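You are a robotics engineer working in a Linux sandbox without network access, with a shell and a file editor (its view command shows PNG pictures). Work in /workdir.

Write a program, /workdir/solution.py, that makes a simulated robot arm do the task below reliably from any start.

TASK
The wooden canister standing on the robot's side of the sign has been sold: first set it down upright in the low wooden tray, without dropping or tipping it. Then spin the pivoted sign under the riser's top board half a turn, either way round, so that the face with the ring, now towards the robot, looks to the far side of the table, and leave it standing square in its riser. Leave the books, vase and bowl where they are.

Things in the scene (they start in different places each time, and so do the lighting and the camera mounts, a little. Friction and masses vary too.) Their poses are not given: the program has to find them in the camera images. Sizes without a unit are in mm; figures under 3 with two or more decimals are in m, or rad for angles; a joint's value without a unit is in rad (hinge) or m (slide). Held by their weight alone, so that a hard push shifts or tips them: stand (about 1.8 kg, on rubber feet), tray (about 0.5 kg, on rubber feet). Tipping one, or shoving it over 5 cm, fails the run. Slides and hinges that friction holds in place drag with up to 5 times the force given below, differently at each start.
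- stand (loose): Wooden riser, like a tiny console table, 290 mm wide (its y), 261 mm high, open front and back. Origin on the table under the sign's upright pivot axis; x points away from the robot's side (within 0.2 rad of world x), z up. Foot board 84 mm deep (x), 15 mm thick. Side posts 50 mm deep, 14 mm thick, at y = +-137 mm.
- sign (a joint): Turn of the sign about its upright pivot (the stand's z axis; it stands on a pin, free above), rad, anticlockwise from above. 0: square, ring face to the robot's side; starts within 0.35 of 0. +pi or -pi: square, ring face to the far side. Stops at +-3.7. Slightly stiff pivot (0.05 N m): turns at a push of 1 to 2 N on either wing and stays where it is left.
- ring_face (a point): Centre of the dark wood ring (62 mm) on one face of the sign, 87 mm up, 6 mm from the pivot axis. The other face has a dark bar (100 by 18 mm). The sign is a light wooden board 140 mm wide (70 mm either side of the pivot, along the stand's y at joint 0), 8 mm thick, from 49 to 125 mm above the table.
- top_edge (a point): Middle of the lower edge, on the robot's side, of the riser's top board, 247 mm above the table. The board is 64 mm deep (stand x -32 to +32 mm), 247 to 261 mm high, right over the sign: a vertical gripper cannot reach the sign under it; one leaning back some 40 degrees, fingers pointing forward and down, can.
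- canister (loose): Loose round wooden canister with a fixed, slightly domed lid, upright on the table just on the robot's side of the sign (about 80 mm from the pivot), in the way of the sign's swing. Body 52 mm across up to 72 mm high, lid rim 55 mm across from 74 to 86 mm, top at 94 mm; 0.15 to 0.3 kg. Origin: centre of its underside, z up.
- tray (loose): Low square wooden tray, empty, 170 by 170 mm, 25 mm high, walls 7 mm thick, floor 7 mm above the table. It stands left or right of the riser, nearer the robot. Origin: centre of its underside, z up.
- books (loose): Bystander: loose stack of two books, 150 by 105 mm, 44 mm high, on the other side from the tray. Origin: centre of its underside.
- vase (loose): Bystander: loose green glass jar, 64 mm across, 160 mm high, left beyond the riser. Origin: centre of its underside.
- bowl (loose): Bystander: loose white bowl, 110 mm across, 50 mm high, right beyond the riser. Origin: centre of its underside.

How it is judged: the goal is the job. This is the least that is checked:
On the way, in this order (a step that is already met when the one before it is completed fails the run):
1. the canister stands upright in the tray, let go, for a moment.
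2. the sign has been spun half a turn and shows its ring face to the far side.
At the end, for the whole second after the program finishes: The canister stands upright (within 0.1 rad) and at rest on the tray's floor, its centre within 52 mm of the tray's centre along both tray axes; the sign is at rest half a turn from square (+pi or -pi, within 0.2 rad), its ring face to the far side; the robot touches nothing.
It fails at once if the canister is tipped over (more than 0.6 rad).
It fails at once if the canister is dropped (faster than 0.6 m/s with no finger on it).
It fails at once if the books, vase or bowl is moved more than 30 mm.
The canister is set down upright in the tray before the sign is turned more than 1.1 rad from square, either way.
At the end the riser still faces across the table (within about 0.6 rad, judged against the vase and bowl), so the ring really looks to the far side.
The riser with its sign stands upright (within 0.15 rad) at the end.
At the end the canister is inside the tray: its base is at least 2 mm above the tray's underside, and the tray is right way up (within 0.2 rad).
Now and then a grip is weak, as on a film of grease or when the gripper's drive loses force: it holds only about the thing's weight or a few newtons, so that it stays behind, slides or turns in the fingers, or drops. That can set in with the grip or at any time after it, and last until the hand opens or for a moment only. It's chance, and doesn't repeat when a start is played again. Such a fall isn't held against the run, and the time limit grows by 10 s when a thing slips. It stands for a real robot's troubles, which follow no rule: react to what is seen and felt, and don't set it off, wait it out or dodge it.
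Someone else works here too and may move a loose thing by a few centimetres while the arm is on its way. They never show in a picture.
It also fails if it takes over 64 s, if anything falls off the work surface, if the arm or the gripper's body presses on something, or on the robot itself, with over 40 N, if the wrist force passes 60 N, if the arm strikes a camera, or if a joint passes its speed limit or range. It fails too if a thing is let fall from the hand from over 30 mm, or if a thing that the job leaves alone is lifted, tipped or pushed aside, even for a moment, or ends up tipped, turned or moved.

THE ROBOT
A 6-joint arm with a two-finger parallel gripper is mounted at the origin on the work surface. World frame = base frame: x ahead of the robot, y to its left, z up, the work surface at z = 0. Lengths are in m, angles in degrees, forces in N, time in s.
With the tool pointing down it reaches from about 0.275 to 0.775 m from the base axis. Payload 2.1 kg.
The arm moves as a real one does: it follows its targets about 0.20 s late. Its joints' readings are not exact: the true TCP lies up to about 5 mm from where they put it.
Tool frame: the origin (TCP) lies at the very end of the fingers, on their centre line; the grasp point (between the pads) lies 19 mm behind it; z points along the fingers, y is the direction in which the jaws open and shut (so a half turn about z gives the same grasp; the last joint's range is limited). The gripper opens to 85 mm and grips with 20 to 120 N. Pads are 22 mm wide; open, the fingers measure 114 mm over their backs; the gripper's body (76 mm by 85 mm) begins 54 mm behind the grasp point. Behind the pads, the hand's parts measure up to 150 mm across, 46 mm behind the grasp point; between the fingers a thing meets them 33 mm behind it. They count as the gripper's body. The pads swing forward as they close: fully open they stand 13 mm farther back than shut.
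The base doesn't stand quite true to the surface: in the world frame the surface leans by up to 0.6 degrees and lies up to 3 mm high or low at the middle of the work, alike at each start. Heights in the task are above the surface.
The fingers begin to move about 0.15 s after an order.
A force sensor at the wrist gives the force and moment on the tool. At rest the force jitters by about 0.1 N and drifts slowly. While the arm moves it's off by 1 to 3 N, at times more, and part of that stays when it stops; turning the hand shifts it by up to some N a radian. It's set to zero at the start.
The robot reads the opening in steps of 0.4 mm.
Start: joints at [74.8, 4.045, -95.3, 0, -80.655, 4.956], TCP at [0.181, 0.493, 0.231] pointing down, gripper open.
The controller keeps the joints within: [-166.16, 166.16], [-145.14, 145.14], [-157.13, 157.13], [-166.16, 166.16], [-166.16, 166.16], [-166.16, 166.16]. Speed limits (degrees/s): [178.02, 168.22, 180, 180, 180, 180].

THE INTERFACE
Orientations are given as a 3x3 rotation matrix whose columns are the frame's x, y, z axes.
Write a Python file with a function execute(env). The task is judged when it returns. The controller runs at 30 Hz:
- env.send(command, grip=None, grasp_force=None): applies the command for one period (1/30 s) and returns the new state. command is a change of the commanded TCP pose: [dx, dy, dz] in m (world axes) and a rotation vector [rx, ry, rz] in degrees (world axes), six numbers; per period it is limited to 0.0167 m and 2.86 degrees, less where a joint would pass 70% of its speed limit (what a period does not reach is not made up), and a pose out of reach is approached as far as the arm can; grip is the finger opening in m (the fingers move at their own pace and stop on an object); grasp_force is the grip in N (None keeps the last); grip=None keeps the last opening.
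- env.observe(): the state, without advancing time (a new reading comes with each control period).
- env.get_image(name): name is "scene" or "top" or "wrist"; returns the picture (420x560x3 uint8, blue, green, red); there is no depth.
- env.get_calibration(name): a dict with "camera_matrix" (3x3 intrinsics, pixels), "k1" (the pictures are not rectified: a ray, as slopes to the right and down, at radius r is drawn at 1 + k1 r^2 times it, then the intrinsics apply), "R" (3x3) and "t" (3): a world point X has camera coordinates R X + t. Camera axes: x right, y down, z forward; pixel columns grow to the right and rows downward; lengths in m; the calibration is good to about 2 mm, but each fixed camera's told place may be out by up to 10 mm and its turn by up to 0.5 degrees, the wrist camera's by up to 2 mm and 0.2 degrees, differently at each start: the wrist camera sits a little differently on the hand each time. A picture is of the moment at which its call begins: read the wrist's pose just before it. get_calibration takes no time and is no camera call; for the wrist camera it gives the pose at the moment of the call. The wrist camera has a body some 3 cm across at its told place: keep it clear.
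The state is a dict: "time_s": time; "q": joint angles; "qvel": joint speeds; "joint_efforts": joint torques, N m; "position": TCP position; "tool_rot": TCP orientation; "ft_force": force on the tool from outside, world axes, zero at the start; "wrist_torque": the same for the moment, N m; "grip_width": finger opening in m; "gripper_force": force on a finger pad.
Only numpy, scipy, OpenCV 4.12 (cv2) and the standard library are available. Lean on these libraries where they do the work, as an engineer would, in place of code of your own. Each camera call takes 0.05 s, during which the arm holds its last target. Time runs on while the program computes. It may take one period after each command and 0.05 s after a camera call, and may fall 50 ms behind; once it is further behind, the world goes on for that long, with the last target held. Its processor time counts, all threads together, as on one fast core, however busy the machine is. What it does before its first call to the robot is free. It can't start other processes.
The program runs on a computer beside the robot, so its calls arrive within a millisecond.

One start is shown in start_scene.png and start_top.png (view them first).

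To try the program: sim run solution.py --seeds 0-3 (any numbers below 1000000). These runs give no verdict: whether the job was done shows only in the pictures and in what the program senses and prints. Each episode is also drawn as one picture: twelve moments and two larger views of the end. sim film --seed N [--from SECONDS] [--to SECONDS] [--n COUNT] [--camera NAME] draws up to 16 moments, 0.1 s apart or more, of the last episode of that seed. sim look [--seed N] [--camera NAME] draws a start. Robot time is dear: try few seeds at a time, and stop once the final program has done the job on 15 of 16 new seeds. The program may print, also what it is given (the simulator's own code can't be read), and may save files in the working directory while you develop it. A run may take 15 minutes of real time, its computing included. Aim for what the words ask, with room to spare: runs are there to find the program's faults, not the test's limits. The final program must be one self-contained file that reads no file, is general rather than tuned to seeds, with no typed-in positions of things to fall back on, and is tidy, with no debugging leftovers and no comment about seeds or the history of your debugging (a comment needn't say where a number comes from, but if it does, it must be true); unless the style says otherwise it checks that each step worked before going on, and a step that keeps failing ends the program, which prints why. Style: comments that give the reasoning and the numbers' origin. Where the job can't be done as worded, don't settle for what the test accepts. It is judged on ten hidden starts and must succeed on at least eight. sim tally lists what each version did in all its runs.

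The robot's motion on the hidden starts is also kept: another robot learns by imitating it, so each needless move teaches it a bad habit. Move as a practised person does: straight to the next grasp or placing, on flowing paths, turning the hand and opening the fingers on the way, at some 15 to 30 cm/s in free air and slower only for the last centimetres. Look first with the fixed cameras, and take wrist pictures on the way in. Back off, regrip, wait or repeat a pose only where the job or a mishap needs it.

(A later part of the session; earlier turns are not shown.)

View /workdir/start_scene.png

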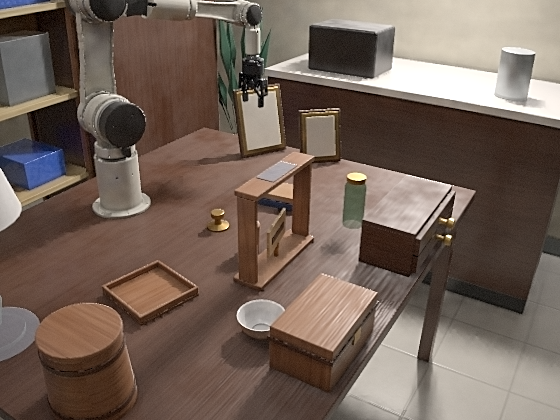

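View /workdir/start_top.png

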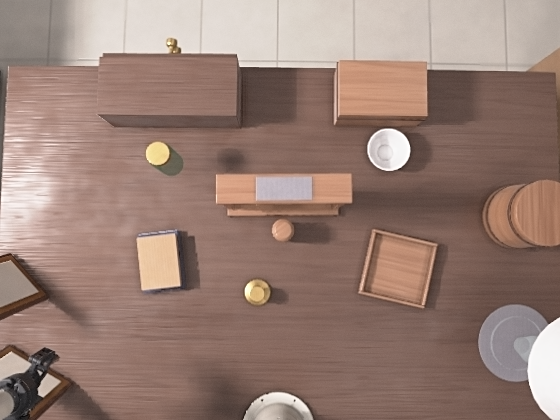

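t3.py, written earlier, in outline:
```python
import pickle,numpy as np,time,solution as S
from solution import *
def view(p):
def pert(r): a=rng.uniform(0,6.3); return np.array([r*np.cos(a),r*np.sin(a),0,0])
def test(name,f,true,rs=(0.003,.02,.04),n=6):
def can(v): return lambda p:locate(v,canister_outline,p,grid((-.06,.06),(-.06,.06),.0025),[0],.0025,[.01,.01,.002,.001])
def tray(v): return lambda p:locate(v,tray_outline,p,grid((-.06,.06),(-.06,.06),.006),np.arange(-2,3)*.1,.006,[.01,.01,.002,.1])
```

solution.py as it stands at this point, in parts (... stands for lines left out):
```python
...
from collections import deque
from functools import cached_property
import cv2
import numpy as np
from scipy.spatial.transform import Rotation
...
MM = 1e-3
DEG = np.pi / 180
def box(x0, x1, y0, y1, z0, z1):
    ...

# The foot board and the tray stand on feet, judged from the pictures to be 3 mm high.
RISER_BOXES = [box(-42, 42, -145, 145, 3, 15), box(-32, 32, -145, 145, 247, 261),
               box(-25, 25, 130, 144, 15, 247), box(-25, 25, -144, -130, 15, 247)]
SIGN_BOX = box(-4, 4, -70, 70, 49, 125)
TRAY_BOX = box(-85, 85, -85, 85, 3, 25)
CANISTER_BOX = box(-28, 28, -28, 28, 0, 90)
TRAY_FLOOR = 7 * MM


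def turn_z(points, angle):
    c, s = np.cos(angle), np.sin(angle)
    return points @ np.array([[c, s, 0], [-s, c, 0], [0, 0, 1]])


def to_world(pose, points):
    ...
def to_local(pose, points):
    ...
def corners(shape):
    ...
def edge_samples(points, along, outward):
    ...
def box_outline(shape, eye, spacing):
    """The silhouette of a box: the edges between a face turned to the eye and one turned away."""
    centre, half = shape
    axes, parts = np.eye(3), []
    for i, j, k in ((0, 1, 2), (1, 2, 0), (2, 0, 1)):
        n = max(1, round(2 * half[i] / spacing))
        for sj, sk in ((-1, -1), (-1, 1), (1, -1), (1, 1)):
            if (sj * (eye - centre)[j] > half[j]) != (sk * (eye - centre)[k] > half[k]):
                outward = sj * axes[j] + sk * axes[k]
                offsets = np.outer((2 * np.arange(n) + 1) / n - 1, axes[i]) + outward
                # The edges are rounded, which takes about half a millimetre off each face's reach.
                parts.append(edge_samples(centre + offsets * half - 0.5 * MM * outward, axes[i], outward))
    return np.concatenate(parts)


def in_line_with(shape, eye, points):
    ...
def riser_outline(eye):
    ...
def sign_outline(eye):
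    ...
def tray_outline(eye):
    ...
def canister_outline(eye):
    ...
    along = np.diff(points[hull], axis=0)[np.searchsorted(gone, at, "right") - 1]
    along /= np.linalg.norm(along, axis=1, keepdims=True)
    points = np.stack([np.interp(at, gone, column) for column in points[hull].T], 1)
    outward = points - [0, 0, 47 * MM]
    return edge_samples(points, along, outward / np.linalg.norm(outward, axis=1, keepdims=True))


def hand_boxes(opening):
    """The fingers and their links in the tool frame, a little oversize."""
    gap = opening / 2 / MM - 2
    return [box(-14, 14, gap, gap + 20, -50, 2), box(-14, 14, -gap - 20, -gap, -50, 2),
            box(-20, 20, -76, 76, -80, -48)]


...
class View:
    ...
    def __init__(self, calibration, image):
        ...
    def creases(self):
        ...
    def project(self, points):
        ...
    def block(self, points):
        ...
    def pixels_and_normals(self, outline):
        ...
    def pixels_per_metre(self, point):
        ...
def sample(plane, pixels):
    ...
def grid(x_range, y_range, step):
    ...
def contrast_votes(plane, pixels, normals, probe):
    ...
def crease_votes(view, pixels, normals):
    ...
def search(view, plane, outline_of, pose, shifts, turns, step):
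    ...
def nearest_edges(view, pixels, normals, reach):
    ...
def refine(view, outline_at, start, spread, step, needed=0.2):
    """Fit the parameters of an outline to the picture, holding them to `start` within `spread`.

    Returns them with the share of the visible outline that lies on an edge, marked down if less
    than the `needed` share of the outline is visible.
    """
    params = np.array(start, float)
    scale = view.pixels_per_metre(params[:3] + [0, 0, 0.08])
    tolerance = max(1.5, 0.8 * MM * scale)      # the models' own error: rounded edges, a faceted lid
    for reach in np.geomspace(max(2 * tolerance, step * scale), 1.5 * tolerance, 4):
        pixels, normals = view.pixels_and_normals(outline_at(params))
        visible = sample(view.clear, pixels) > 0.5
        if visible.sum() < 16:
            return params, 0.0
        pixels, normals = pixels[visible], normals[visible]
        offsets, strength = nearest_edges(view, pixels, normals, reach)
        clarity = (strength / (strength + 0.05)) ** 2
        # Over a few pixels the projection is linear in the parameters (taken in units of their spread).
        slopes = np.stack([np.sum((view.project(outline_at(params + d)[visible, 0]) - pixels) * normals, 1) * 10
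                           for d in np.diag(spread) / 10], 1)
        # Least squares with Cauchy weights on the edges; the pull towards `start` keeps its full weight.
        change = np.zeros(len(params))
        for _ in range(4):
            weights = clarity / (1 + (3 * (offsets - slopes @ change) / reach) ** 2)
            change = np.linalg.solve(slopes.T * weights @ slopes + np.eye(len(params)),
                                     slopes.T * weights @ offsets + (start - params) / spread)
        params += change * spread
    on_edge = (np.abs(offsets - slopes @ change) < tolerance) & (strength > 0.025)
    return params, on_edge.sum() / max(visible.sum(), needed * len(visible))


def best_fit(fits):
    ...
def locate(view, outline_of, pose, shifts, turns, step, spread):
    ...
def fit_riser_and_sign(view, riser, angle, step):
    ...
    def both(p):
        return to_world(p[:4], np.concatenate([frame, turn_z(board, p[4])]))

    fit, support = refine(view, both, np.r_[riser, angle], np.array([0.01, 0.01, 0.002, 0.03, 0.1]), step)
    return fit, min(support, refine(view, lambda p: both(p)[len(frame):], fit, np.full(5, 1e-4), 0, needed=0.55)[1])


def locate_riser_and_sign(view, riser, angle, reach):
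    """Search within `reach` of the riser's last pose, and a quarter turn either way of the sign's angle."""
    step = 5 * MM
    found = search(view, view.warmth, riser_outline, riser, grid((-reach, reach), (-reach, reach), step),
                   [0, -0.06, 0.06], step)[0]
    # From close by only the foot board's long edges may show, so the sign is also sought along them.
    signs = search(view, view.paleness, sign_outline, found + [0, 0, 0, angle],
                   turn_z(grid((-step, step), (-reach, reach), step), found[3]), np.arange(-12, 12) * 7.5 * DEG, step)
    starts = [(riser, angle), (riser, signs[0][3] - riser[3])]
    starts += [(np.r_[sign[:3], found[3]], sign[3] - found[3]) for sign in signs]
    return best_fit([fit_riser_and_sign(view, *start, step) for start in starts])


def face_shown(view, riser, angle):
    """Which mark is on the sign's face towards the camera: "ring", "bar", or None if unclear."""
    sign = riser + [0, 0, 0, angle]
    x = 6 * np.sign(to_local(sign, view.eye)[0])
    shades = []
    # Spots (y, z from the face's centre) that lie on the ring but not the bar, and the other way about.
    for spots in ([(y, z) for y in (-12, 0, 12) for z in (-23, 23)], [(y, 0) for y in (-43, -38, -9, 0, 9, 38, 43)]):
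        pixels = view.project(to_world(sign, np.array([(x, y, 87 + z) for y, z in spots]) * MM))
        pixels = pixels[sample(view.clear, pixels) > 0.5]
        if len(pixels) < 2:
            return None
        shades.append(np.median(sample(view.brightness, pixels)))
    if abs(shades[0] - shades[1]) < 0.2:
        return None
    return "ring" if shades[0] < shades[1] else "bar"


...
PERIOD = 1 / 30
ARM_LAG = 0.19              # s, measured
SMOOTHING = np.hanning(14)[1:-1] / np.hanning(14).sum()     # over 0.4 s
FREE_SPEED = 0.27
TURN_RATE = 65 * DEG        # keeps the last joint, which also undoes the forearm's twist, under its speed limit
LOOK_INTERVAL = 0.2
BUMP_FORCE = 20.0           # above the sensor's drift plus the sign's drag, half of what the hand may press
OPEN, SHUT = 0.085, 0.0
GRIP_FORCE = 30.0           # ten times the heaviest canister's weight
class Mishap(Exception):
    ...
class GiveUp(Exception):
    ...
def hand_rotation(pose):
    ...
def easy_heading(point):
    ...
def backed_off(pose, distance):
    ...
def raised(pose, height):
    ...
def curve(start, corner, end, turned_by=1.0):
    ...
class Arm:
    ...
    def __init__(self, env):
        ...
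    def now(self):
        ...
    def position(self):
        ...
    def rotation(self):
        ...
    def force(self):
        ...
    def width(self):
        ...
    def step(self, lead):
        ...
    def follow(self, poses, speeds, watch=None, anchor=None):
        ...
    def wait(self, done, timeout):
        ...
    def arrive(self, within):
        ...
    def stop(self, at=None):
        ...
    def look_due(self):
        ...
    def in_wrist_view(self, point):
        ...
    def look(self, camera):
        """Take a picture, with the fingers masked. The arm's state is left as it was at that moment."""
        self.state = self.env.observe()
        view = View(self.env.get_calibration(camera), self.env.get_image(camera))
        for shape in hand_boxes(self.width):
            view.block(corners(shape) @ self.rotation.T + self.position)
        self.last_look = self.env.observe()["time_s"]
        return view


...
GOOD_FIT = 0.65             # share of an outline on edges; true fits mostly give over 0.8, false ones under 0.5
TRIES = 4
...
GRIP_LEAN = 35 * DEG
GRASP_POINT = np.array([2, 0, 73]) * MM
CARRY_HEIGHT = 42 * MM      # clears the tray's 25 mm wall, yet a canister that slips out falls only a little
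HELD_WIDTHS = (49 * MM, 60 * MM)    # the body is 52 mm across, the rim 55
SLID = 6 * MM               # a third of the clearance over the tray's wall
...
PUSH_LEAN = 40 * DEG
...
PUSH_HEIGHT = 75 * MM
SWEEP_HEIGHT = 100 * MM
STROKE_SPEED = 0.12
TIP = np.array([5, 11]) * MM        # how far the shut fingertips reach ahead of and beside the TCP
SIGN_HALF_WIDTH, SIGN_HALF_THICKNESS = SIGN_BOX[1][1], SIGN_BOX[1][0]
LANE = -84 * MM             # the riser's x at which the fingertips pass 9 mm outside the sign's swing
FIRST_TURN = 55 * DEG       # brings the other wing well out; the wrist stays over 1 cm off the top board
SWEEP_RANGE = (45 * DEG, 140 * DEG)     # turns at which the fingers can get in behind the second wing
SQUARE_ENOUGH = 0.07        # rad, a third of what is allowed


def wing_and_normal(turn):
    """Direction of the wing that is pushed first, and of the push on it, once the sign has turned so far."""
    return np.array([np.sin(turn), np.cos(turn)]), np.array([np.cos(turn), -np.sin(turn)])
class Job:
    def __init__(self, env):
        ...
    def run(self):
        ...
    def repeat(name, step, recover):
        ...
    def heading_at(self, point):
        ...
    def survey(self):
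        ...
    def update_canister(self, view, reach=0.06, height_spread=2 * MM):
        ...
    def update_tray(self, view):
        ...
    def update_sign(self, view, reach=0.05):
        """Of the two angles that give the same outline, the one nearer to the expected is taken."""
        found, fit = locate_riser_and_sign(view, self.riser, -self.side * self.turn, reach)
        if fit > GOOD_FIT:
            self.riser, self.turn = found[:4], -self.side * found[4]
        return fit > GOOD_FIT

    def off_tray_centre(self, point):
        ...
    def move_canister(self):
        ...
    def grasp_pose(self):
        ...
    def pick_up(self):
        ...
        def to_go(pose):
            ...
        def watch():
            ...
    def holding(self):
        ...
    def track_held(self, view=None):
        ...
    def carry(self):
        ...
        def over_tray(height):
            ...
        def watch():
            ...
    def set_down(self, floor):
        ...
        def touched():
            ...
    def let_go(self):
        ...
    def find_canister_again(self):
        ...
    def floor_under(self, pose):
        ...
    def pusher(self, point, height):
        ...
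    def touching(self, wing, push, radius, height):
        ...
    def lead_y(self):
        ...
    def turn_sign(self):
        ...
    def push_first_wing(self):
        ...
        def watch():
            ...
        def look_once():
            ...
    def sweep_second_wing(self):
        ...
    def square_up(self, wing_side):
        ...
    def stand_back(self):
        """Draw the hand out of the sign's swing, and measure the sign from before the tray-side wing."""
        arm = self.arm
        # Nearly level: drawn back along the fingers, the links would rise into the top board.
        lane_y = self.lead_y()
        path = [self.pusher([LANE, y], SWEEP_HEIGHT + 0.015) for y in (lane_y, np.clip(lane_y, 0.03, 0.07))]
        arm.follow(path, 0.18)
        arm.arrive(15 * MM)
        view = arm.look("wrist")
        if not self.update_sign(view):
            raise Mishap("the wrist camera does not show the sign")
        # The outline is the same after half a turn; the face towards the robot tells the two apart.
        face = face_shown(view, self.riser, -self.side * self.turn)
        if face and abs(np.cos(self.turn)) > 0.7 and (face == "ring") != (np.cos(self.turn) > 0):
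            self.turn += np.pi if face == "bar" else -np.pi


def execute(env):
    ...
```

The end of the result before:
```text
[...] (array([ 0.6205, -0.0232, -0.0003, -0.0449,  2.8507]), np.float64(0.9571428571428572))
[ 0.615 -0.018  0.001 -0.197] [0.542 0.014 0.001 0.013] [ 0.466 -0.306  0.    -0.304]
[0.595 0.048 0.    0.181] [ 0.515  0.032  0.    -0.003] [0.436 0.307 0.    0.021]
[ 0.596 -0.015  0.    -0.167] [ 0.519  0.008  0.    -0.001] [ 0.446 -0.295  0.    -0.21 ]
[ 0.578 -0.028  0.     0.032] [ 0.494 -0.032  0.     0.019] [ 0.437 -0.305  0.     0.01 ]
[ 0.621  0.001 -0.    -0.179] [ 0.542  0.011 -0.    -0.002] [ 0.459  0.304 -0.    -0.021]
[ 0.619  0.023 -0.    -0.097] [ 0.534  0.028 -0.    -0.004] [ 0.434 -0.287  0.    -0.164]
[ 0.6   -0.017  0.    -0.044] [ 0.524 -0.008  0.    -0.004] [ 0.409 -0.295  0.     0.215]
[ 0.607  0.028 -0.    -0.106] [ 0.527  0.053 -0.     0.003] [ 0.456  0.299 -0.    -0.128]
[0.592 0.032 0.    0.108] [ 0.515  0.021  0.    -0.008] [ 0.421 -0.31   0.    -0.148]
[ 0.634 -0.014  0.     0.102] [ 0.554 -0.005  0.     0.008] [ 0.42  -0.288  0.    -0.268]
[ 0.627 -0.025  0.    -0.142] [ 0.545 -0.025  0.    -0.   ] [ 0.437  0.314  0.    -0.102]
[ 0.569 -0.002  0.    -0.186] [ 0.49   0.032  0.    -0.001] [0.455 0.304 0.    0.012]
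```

```bash
cd /workdir; cat > t4.py <<'E'
from t3 import *
o=[]
for f,i,p0 in (('1485',8,[.6,-.01,-.002,-.04,.95]),('1485',9,[.6,-.01,-.002,-.04,.95]),('2608',4,[.6065,.035,-.003,-.107,.015]),('1485',11,[.62,-.023,-.002,-.04,2.85])):
    P=pickle.load(open(f'runs/{f}.pkl','rb'))[1][i]; v=view(P); p,s=sign(v)(np.array(p0)); print(p,s)
    im=cv2.resize(P[2],None,fx=2,fy=2,interpolation=cv2.INTER_CUBIC)
    for ol,pose in ((riser_outline,p[:4]),(sign_outline,p[:4]+[0,0,0,p[4]])):
        px,n=v.pixels_and_normals(to_world(pose,ol(to_local(pose,v.eye)))); off,st=nearest_edges(v,px,n,4)
        for a,b,c,d in zip(px,n,off,st):
            if abs(a).max()<1000:
                cv2.circle(im,tuple(((a+.5)*2).astype(int)),2,(0,255,0) if d>.025 else (255,0,0),-1); cv2.line(im,tuple(((a+.5)*2).astype(int)),tuple(((a+.5+b*c*5)*2).astype(int)),(0,0,255))
    o.append(im)
cv2.imwrite('pics/b.png',np.vstack([np.hstack(o[:2]),np.hstack(o[2:])]))
E
python3 t4.py
```

View /workdir/pics/b.png

```text
[ 0.6005 -0.0113  0.0005 -0.0395  0.8358] 0.6190476190476191
[ 0.6001 -0.0109  0.0002 -0.0414  0.8356] 0.7317073170731707
[ 0.6068  0.0348 -0.004  -0.0939  0.0049] 0.79
[ 0.6203 -0.0231 -0.0002 -0.0441  2.8495] 0.9574468085106383
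```

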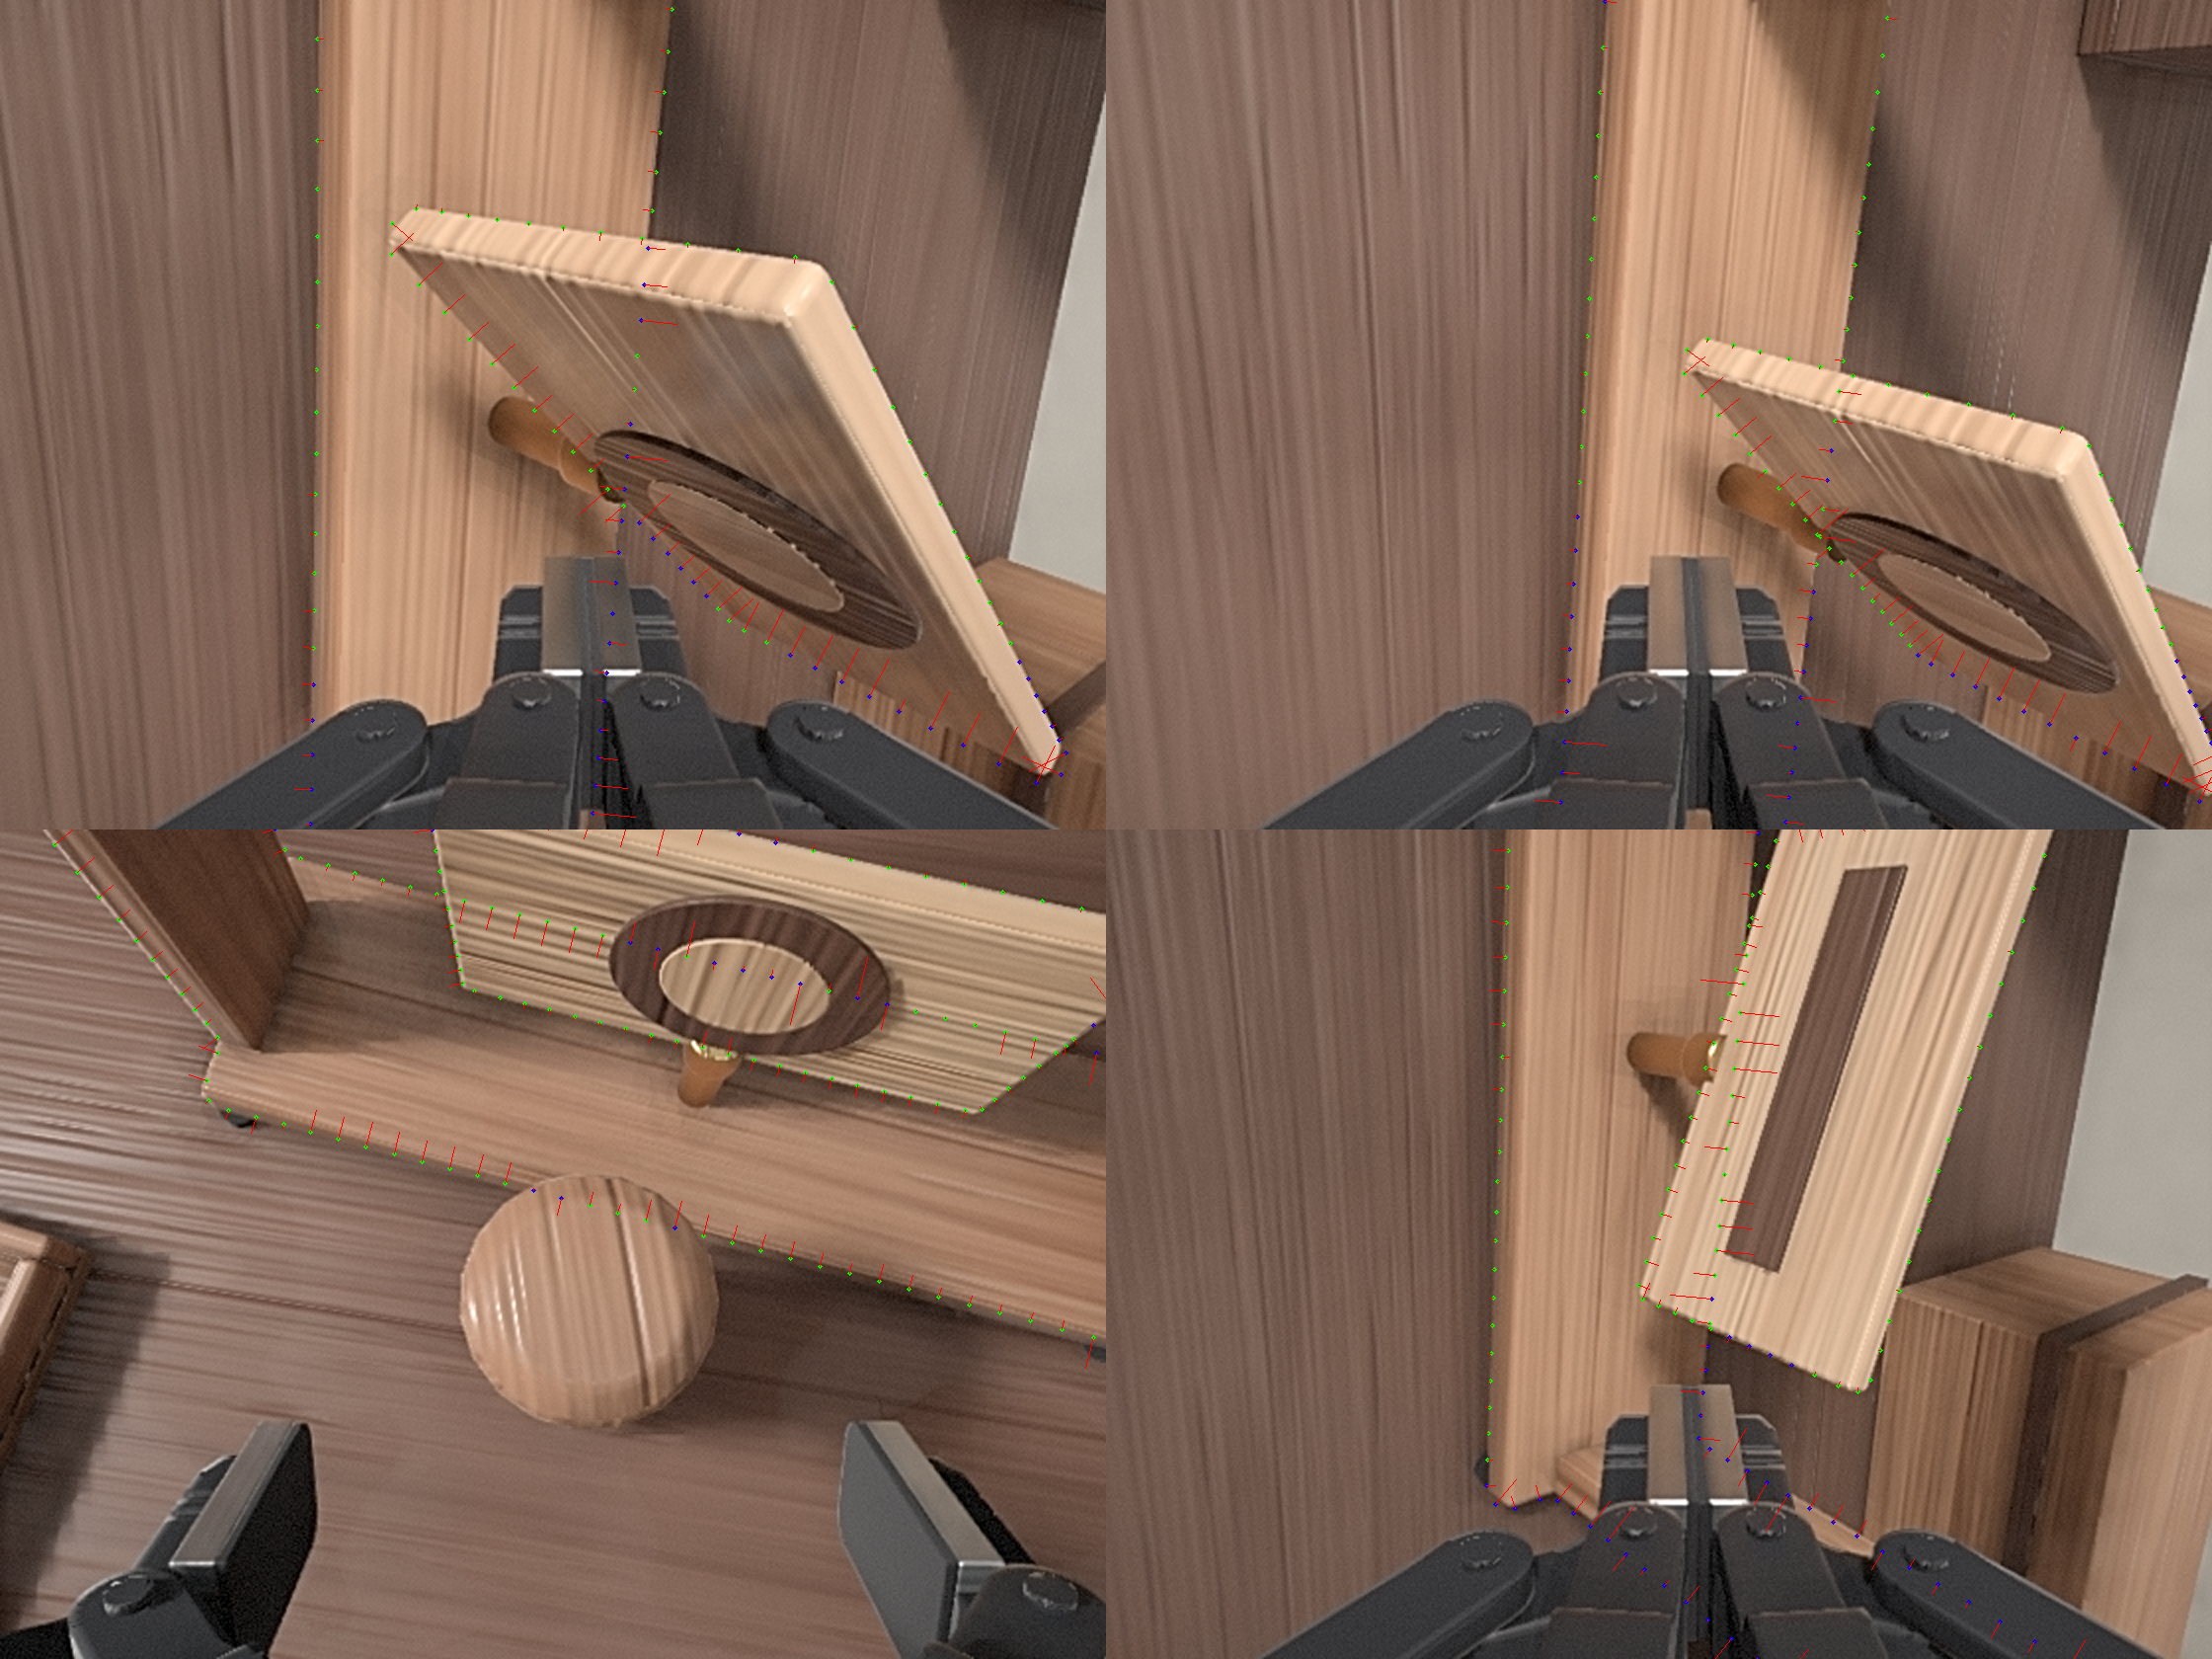

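```bash
cd /workdir; python3 - <<'E'
s=open('solution.py').read()
def rep(a,b):
    global s
    assert a in s,a
    s=s.replace(a,b)
rep("                # The edges are rounded, which takes about half a millimetre off each face's reach.\n","")
rep("- 0.5 * MM * outward","- ROUNDING * outward")
rep("TRAY_FLOOR = 7 * MM\n","TRAY_FLOOR = 7 * MM\nROUNDING = 0.5 * MM     # what the rounded edges take off a box's outline, fitted to wrist pictures\n")
a=s.index("def hand_boxes");b=s.index("# ---",a)
s=s[:a]+'''def hand_parts(opening):
    """Corners, in the tool frame, of convex shapes round the fingers and the links behind them."""
    gap = opening / 2 / MM - 2
    fingers = [corners(box(-13, 13, y, y + 19, -50, 1)) for y in (gap, -gap - 19)]
    links = np.r_[corners(box(-16, 16, -gap - 36, gap + 36, -50, -46)), corners(box(-20, 20, -76, 76, -90, -85))]
    return fingers + [links]


'''+s[b:]
rep('''        for shape in hand_boxes(self.width):
            view.block(corners(shape) @''','''        for part in hand_parts(self.width):
            view.block(part @''')
open('solution.py','w').write(s)
E
sed -i 's/for b in hand_boxes(st\[.grip_width.\]): v.block(corners(b)@/for b in hand_parts(st["grip_width"]): v.block(b@/' t3.py
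cat > t5.py <<'E'
from t3 import *
cases=[('1485',8,[.6,-.011,-.0,-.04,.835],None),('1485',9,[.6,-.011,-.0,-.04,.835],None),('1485',11,[.62,-.023,-.002,-.04,2.85],None)]+[('2608',i,[.6065,.035,-.003,-.107,.015],[.526,.058,-.0025,0]) for i in (3,4,5)]+[('3607',i,[.6,-.01,-.002,-.04,-.035],[.5247,-.002,-.0025,0]) for i in (2,3,4,5)]
V=[]
for f,i,p,c in cases:
    v=view(pickle.load(open(f'runs/{f}.pkl','rb'))[1][i])
    if c: v.block(to_world(np.array(c),corners(CANISTER_BOX)))
    V.append((v,np.array(p)))
for r in (.5,.8,1.1):
  for z0 in (3,4,5,6):
    S.ROUNDING=r*MM; S.RISER_BOXES[0]=box(-42,42,-145,145,z0,15)
    F=[fit_riser_and_sign(v,p[:4],p[4],.004) for v,p in V]
    print(r,z0,np.round([f[1] for f in F],2),np.mean([f[1] for f in F]).round(3),np.round([f[0][2]*1000 for f in F],1),np.round([f[0][3] for f in F[3:6]],3))
E
python3 t5.py
```

```text
0.5 3 [0.62 0.81 0.97 0.87 0.78 0.86 0.8  0.78 0.87 0.85] 0.821 [ 0.5 -0.1 -0.3 -3.1 -3.8 -3.6 -2.4 -2.7 -1.9 -2.1] [-0.113 -0.093 -0.093]
0.5 4 [0.63 0.75 0.92 0.74 0.84 0.94 0.71 0.69 0.87 0.81] 0.791 [ 1.1  0.7 -0.3 -3.6 -3.9 -3.6 -2.3 -2.7 -1.9 -2.3] [-0.106 -0.094 -0.095]
0.5 5 [0.65 0.66 0.95 0.75 0.87 0.94 0.77 0.69 0.73 0.85] 0.785 [ 1.6  1.3  0.1 -4.  -3.9 -3.6 -2.2 -2.7 -2.  -2.4] [-0.101 -0.096 -0.096]
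0.5 6 [0.66 0.67 0.75 0.78 0.92 0.95 0.82 0.63 0.71 0.86] 0.776 [ 2.2  1.7  0.6 -3.9 -3.9 -3.6 -2.  -2.6 -2.3 -2.6] [-0.103 -0.098 -0.098]
0.8 3 [0.84 0.9  0.94 0.78 0.72 0.81 0.94 0.82 0.86 0.8 ] 0.84 [ 1.4  0.8  1.3 -2.5 -2.5 -2.1 -1.4 -1.5 -0.7  0.3] [-0.112 -0.096 -0.102]
0.8 4 [0.68 0.79 0.93 0.79 0.78 0.88 0.96 0.82 0.86 0.84] 0.833 [ 1.9  1.3  1.4 -2.6 -2.6 -2.3 -1.3 -1.4 -0.6  0.7] [-0.112 -0.095 -0.099]
0.8 5 [0.6  0.79 0.9  0.76 0.78 0.88 0.87 0.8  0.81 0.82] 0.801 [ 2.5  1.8  1.5 -2.5 -2.5 -2.3 -1.3 -1.4 -0.7  0.9] [-0.112 -0.097 -0.098]
0.8 6 [0.6  0.74 0.94 0.74 0.83 0.88 0.83 0.77 0.73 0.79] 0.786 [ 3.   1.   1.8 -2.7 -2.5 -2.3 -1.3 -1.4 -0.7  0.3] [-0.107 -0.098 -0.099]
1.1 3 [0.9  0.9  0.98 0.79 0.77 0.78 0.94 0.85 0.7  0.76] 0.836 [ 2.3  1.8  2.8 -2.4 -0.6 -0.5 -0.8  0.2  0.5  1.3] [-0.112 -0.106 -0.106]
1.1 4 [0.92 0.88 0.98 0.8  0.76 0.78 0.91 0.83 0.7  0.78] 0.834 [ 2.8  2.   3.  -2.2 -1.1 -0.9 -0.8  0.2  0.6  1.8] [-0.114 -0.102 -0.103]
1.1 5 [0.81 0.76 0.88 0.8  0.78 0.78 0.83 0.74 0.69 0.73] 0.78 [ 3.2  1.6  3.  -2.3 -1.3 -1.  -0.8  0.2  0.6  1.4] [-0.113 -0.1   -0.102]
1.1 6 [0.62 0.73 0.93 0.59 0.78 0.76 0.83 0.71 0.6  0.61] 0.717 [ 3.8  1.7  3.2 -1.6 -1.2 -1.1 -0.7  0.2  0.5  0.5] [-0.107 -0.1   -0.101]
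```

```bash
cd /workdir; sed -i 's/^ROUNDING = 0.5/ROUNDING = 0.8/; s/tolerance = max(1.5, 0.8 \* MM \* scale)  /tolerance = max(1.5, 1.0 * MM * scale)  /; s/^SWEEP_RANGE = (45/SWEEP_RANGE = (43/' solution.py
cat > go.sh <<'E'
#!/bin/bash
# usage: go.sh seeds [extra hook file]
cd /workdir; cat solution.py wrap.py $2 > dev.py; sim run dev.py --seeds $1 | grep -v "drawn, picture" | tee last.txt
E
chmod +x go.sh
cat > summ.py <<'E'
import pickle,re,numpy as np
np.set_printoptions(precision=3,suppress=True,linewidth=220)
txt=open('last.txt').read()
for seed,f in re.findall(r'seed (\d+): .*?(/workdir/runs/\d+.pkl)',txt,re.S):
    log,pics,ev,end=pickle.load(open(f,'rb')); out=[]; last=None
    t=np.array([l[0]['time_s'] for l in log]);F=np.array([l[0]['ft_force'] for l in log]);Q=np.array([l[0]['q'] for l in log])
    for i,n,r in ev:
        if n[0]=='>': out.append('\n   %s %.1f:'%(n,r))
        elif n=='face_shown': out.append(str(r))
        elif n=='locate_riser_and_sign': out.append('S(%.0f,%.0f,%.0f,%.3f|%.3f)%.2f'%(*r[0][:3]*1000,r[0][3],r[0][4],r[1]))
        else: out.append('%s(%.0f,%.0f,%.0f)%.2f'%(n[0],*r[0][:3]*1000,r[1]))
    print('== seed',seed,f,'q3 %.0f q5 %.0f q6 %.0f'%(Q[:,2].min(),Q[:,4].max(),abs(Q[:,5]).max()),'\n  ',' '.join(out))
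    ts=[r for i,n,r in ev if n=='>push_first_wing']
    if ts: m=t>ts[0]+1.8; print('   sign force span',np.ptp(F[m],axis=0) if m.any() else None)
E
./go.sh 6-7; python3 summ.py
```

```text
seed 6: ran (19.42 s, 0.79 s of it while the program computed)
  peaks (forces smoothed over 0.04 s; joint_speed as a share of its limit): {'wrist_N': 16.62, 'joint_speed': 0.37}
  printed:
    While trying to turn the sign: the sign stands 0.22 rad off half a turn.
    The canister stands in the tray and the sign shows its ring to the far side.
    /workdir/runs/5506.pkl
seed 7: ran (16.51 s, 0.78 s of it while the program computed)
  peaks (forces smoothed over 0.04 s; joint_speed as a share of its limit): {'wrist_N': 21.12, 'joint_speed': 0.37}
  printed:
    While trying to turn the sign: the sign stands 0.08 rad off half a turn.
    The canister stands in the tray and the sign shows its ring to the far side.
    /workdir/runs/4507.pkl
2 run
== seed 6 /workdir/runs/5506.pkl q3 -147 q5 -12 q6 92 
   r(600,-17,1)0.99 c(524,-7,0)1.00 t(582,-26,-0)0.39 t(409,-295,0)1.00 
   >pick_up 0.0: c(525,-1,-1)0.82 S(599,-9,1,-0.041|-0.044)0.48 c(524,-1,-1)0.94 S(599,-9,-0,-0.043|-0.039)0.77 c(524,-1,-2)1.00 S(599,-10,-1,-0.044|-0.038)0.99 c(524,-2,-2)0.97 S(599,-10,-1,-0.043|-0.028)0.96 c(525,-2,-2)0.99 S(599,-10,-1,-0.043|-0.033)0.91 c(525,-2,-3)1.00 S(599,-10,-0,-0.043|-0.038)0.91 c(525,-2,-4)0.95 S(599,-11,0,-0.042|-0.041)0.78 c(526,-4,-4)0.90 
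   >carry 4.9: c(526,-4,-3)0.95 c(524,-5,9)0.90 c(525,-8,31)0.95 c(512,-39,38)0.90 c(494,-83,40)0.95 c(476,-128,41)0.95 c(458,-173,42)0.95 c(439,-219,42)0.90 t(409,-286,-0)1.00 c(422,-261,41)0.85 t(410,-288,-3)0.97 
   >set_down 7.3: 
   >let_go 8.0: c(412,-289,1)0.87 t(410,-288,-3)0.97 
   >push_first_wing 8.7: S(599,-10,-0,-0.029|-0.039)0.80 S(600,-11,2,-0.042|0.761)0.88 
   >sweep_second_wing 12.5: 
   >stand_back 14.8: S(607,-20,1,-0.025|2.921)0.99 bar 
   >stand_back 15.6: S(607,-20,1,-0.026|2.921)0.93 bar 
   >square_up 15.7: 
   >stand_back 17.1: S(607,-20,1,-0.024|3.158)0.97 bar
   sign force span [12.519 17.365  6.134]
== seed 7 /workdir/runs/4507.pkl q3 -142 q5 -10 q6 117 
   r(607,28,0)0.93 c(527,53,0)0.94 t(456,298,-2)0.95 t(597,31,0)0.45 
   >pick_up 0.0: c(526,59,-2)0.88 S(608,74,-1,-0.099|0.004)0.34 c(526,58,-2)0.97 S(606,36,-3,-0.120|0.028)0.62 c(526,58,-2)0.99 S(606,36,-3,-0.114|0.022)0.85 c(526,58,-2)0.99 S(605,35,-2,-0.111|0.025)0.89 c(526,58,-3)0.99 S(605,35,-2,-0.108|0.023)0.84 c(526,58,-3)0.97 S(606,35,-2,-0.105|0.019)0.89 c(526,58,-3)0.98 S(606,35,-2,-0.105|0.018)0.91 c(527,57,-3)0.90 
   >carry 4.8: c(527,57,-3)0.95 c(525,56,6)0.85 c(527,59,28)0.90 c(519,86,38)0.85 c(506,131,39)0.95 c(492,178,40)0.90 c(478,225,42)0.89 t(455,302,-2)0.88 c(465,268,38)0.90 t(455,301,0)0.94 
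   >set_down 6.9: 
   >let_go 7.6: c(457,302,6)0.93 t(455,301,0)1.00 
   >push_first_wing 8.2: S(609,35,-1,-0.082|0.049)0.65 S(609,37,-4,-0.098|-0.821)0.64 S(613,38,-9,-0.100|-0.836)0.81 
   >sweep_second_wing 11.9: 
   >stand_back 14.1: S(617,71,-2,-0.129|-3.060)0.79 bar 
   >stand_back 14.9: S(613,44,-0,-0.115|-3.073)1.00 bar 
   >stand_back 15.0: S(613,44,-0,-0.115|-3.072)0.99 bar
   sign force span [ 9.624 11.482  3.282]
```

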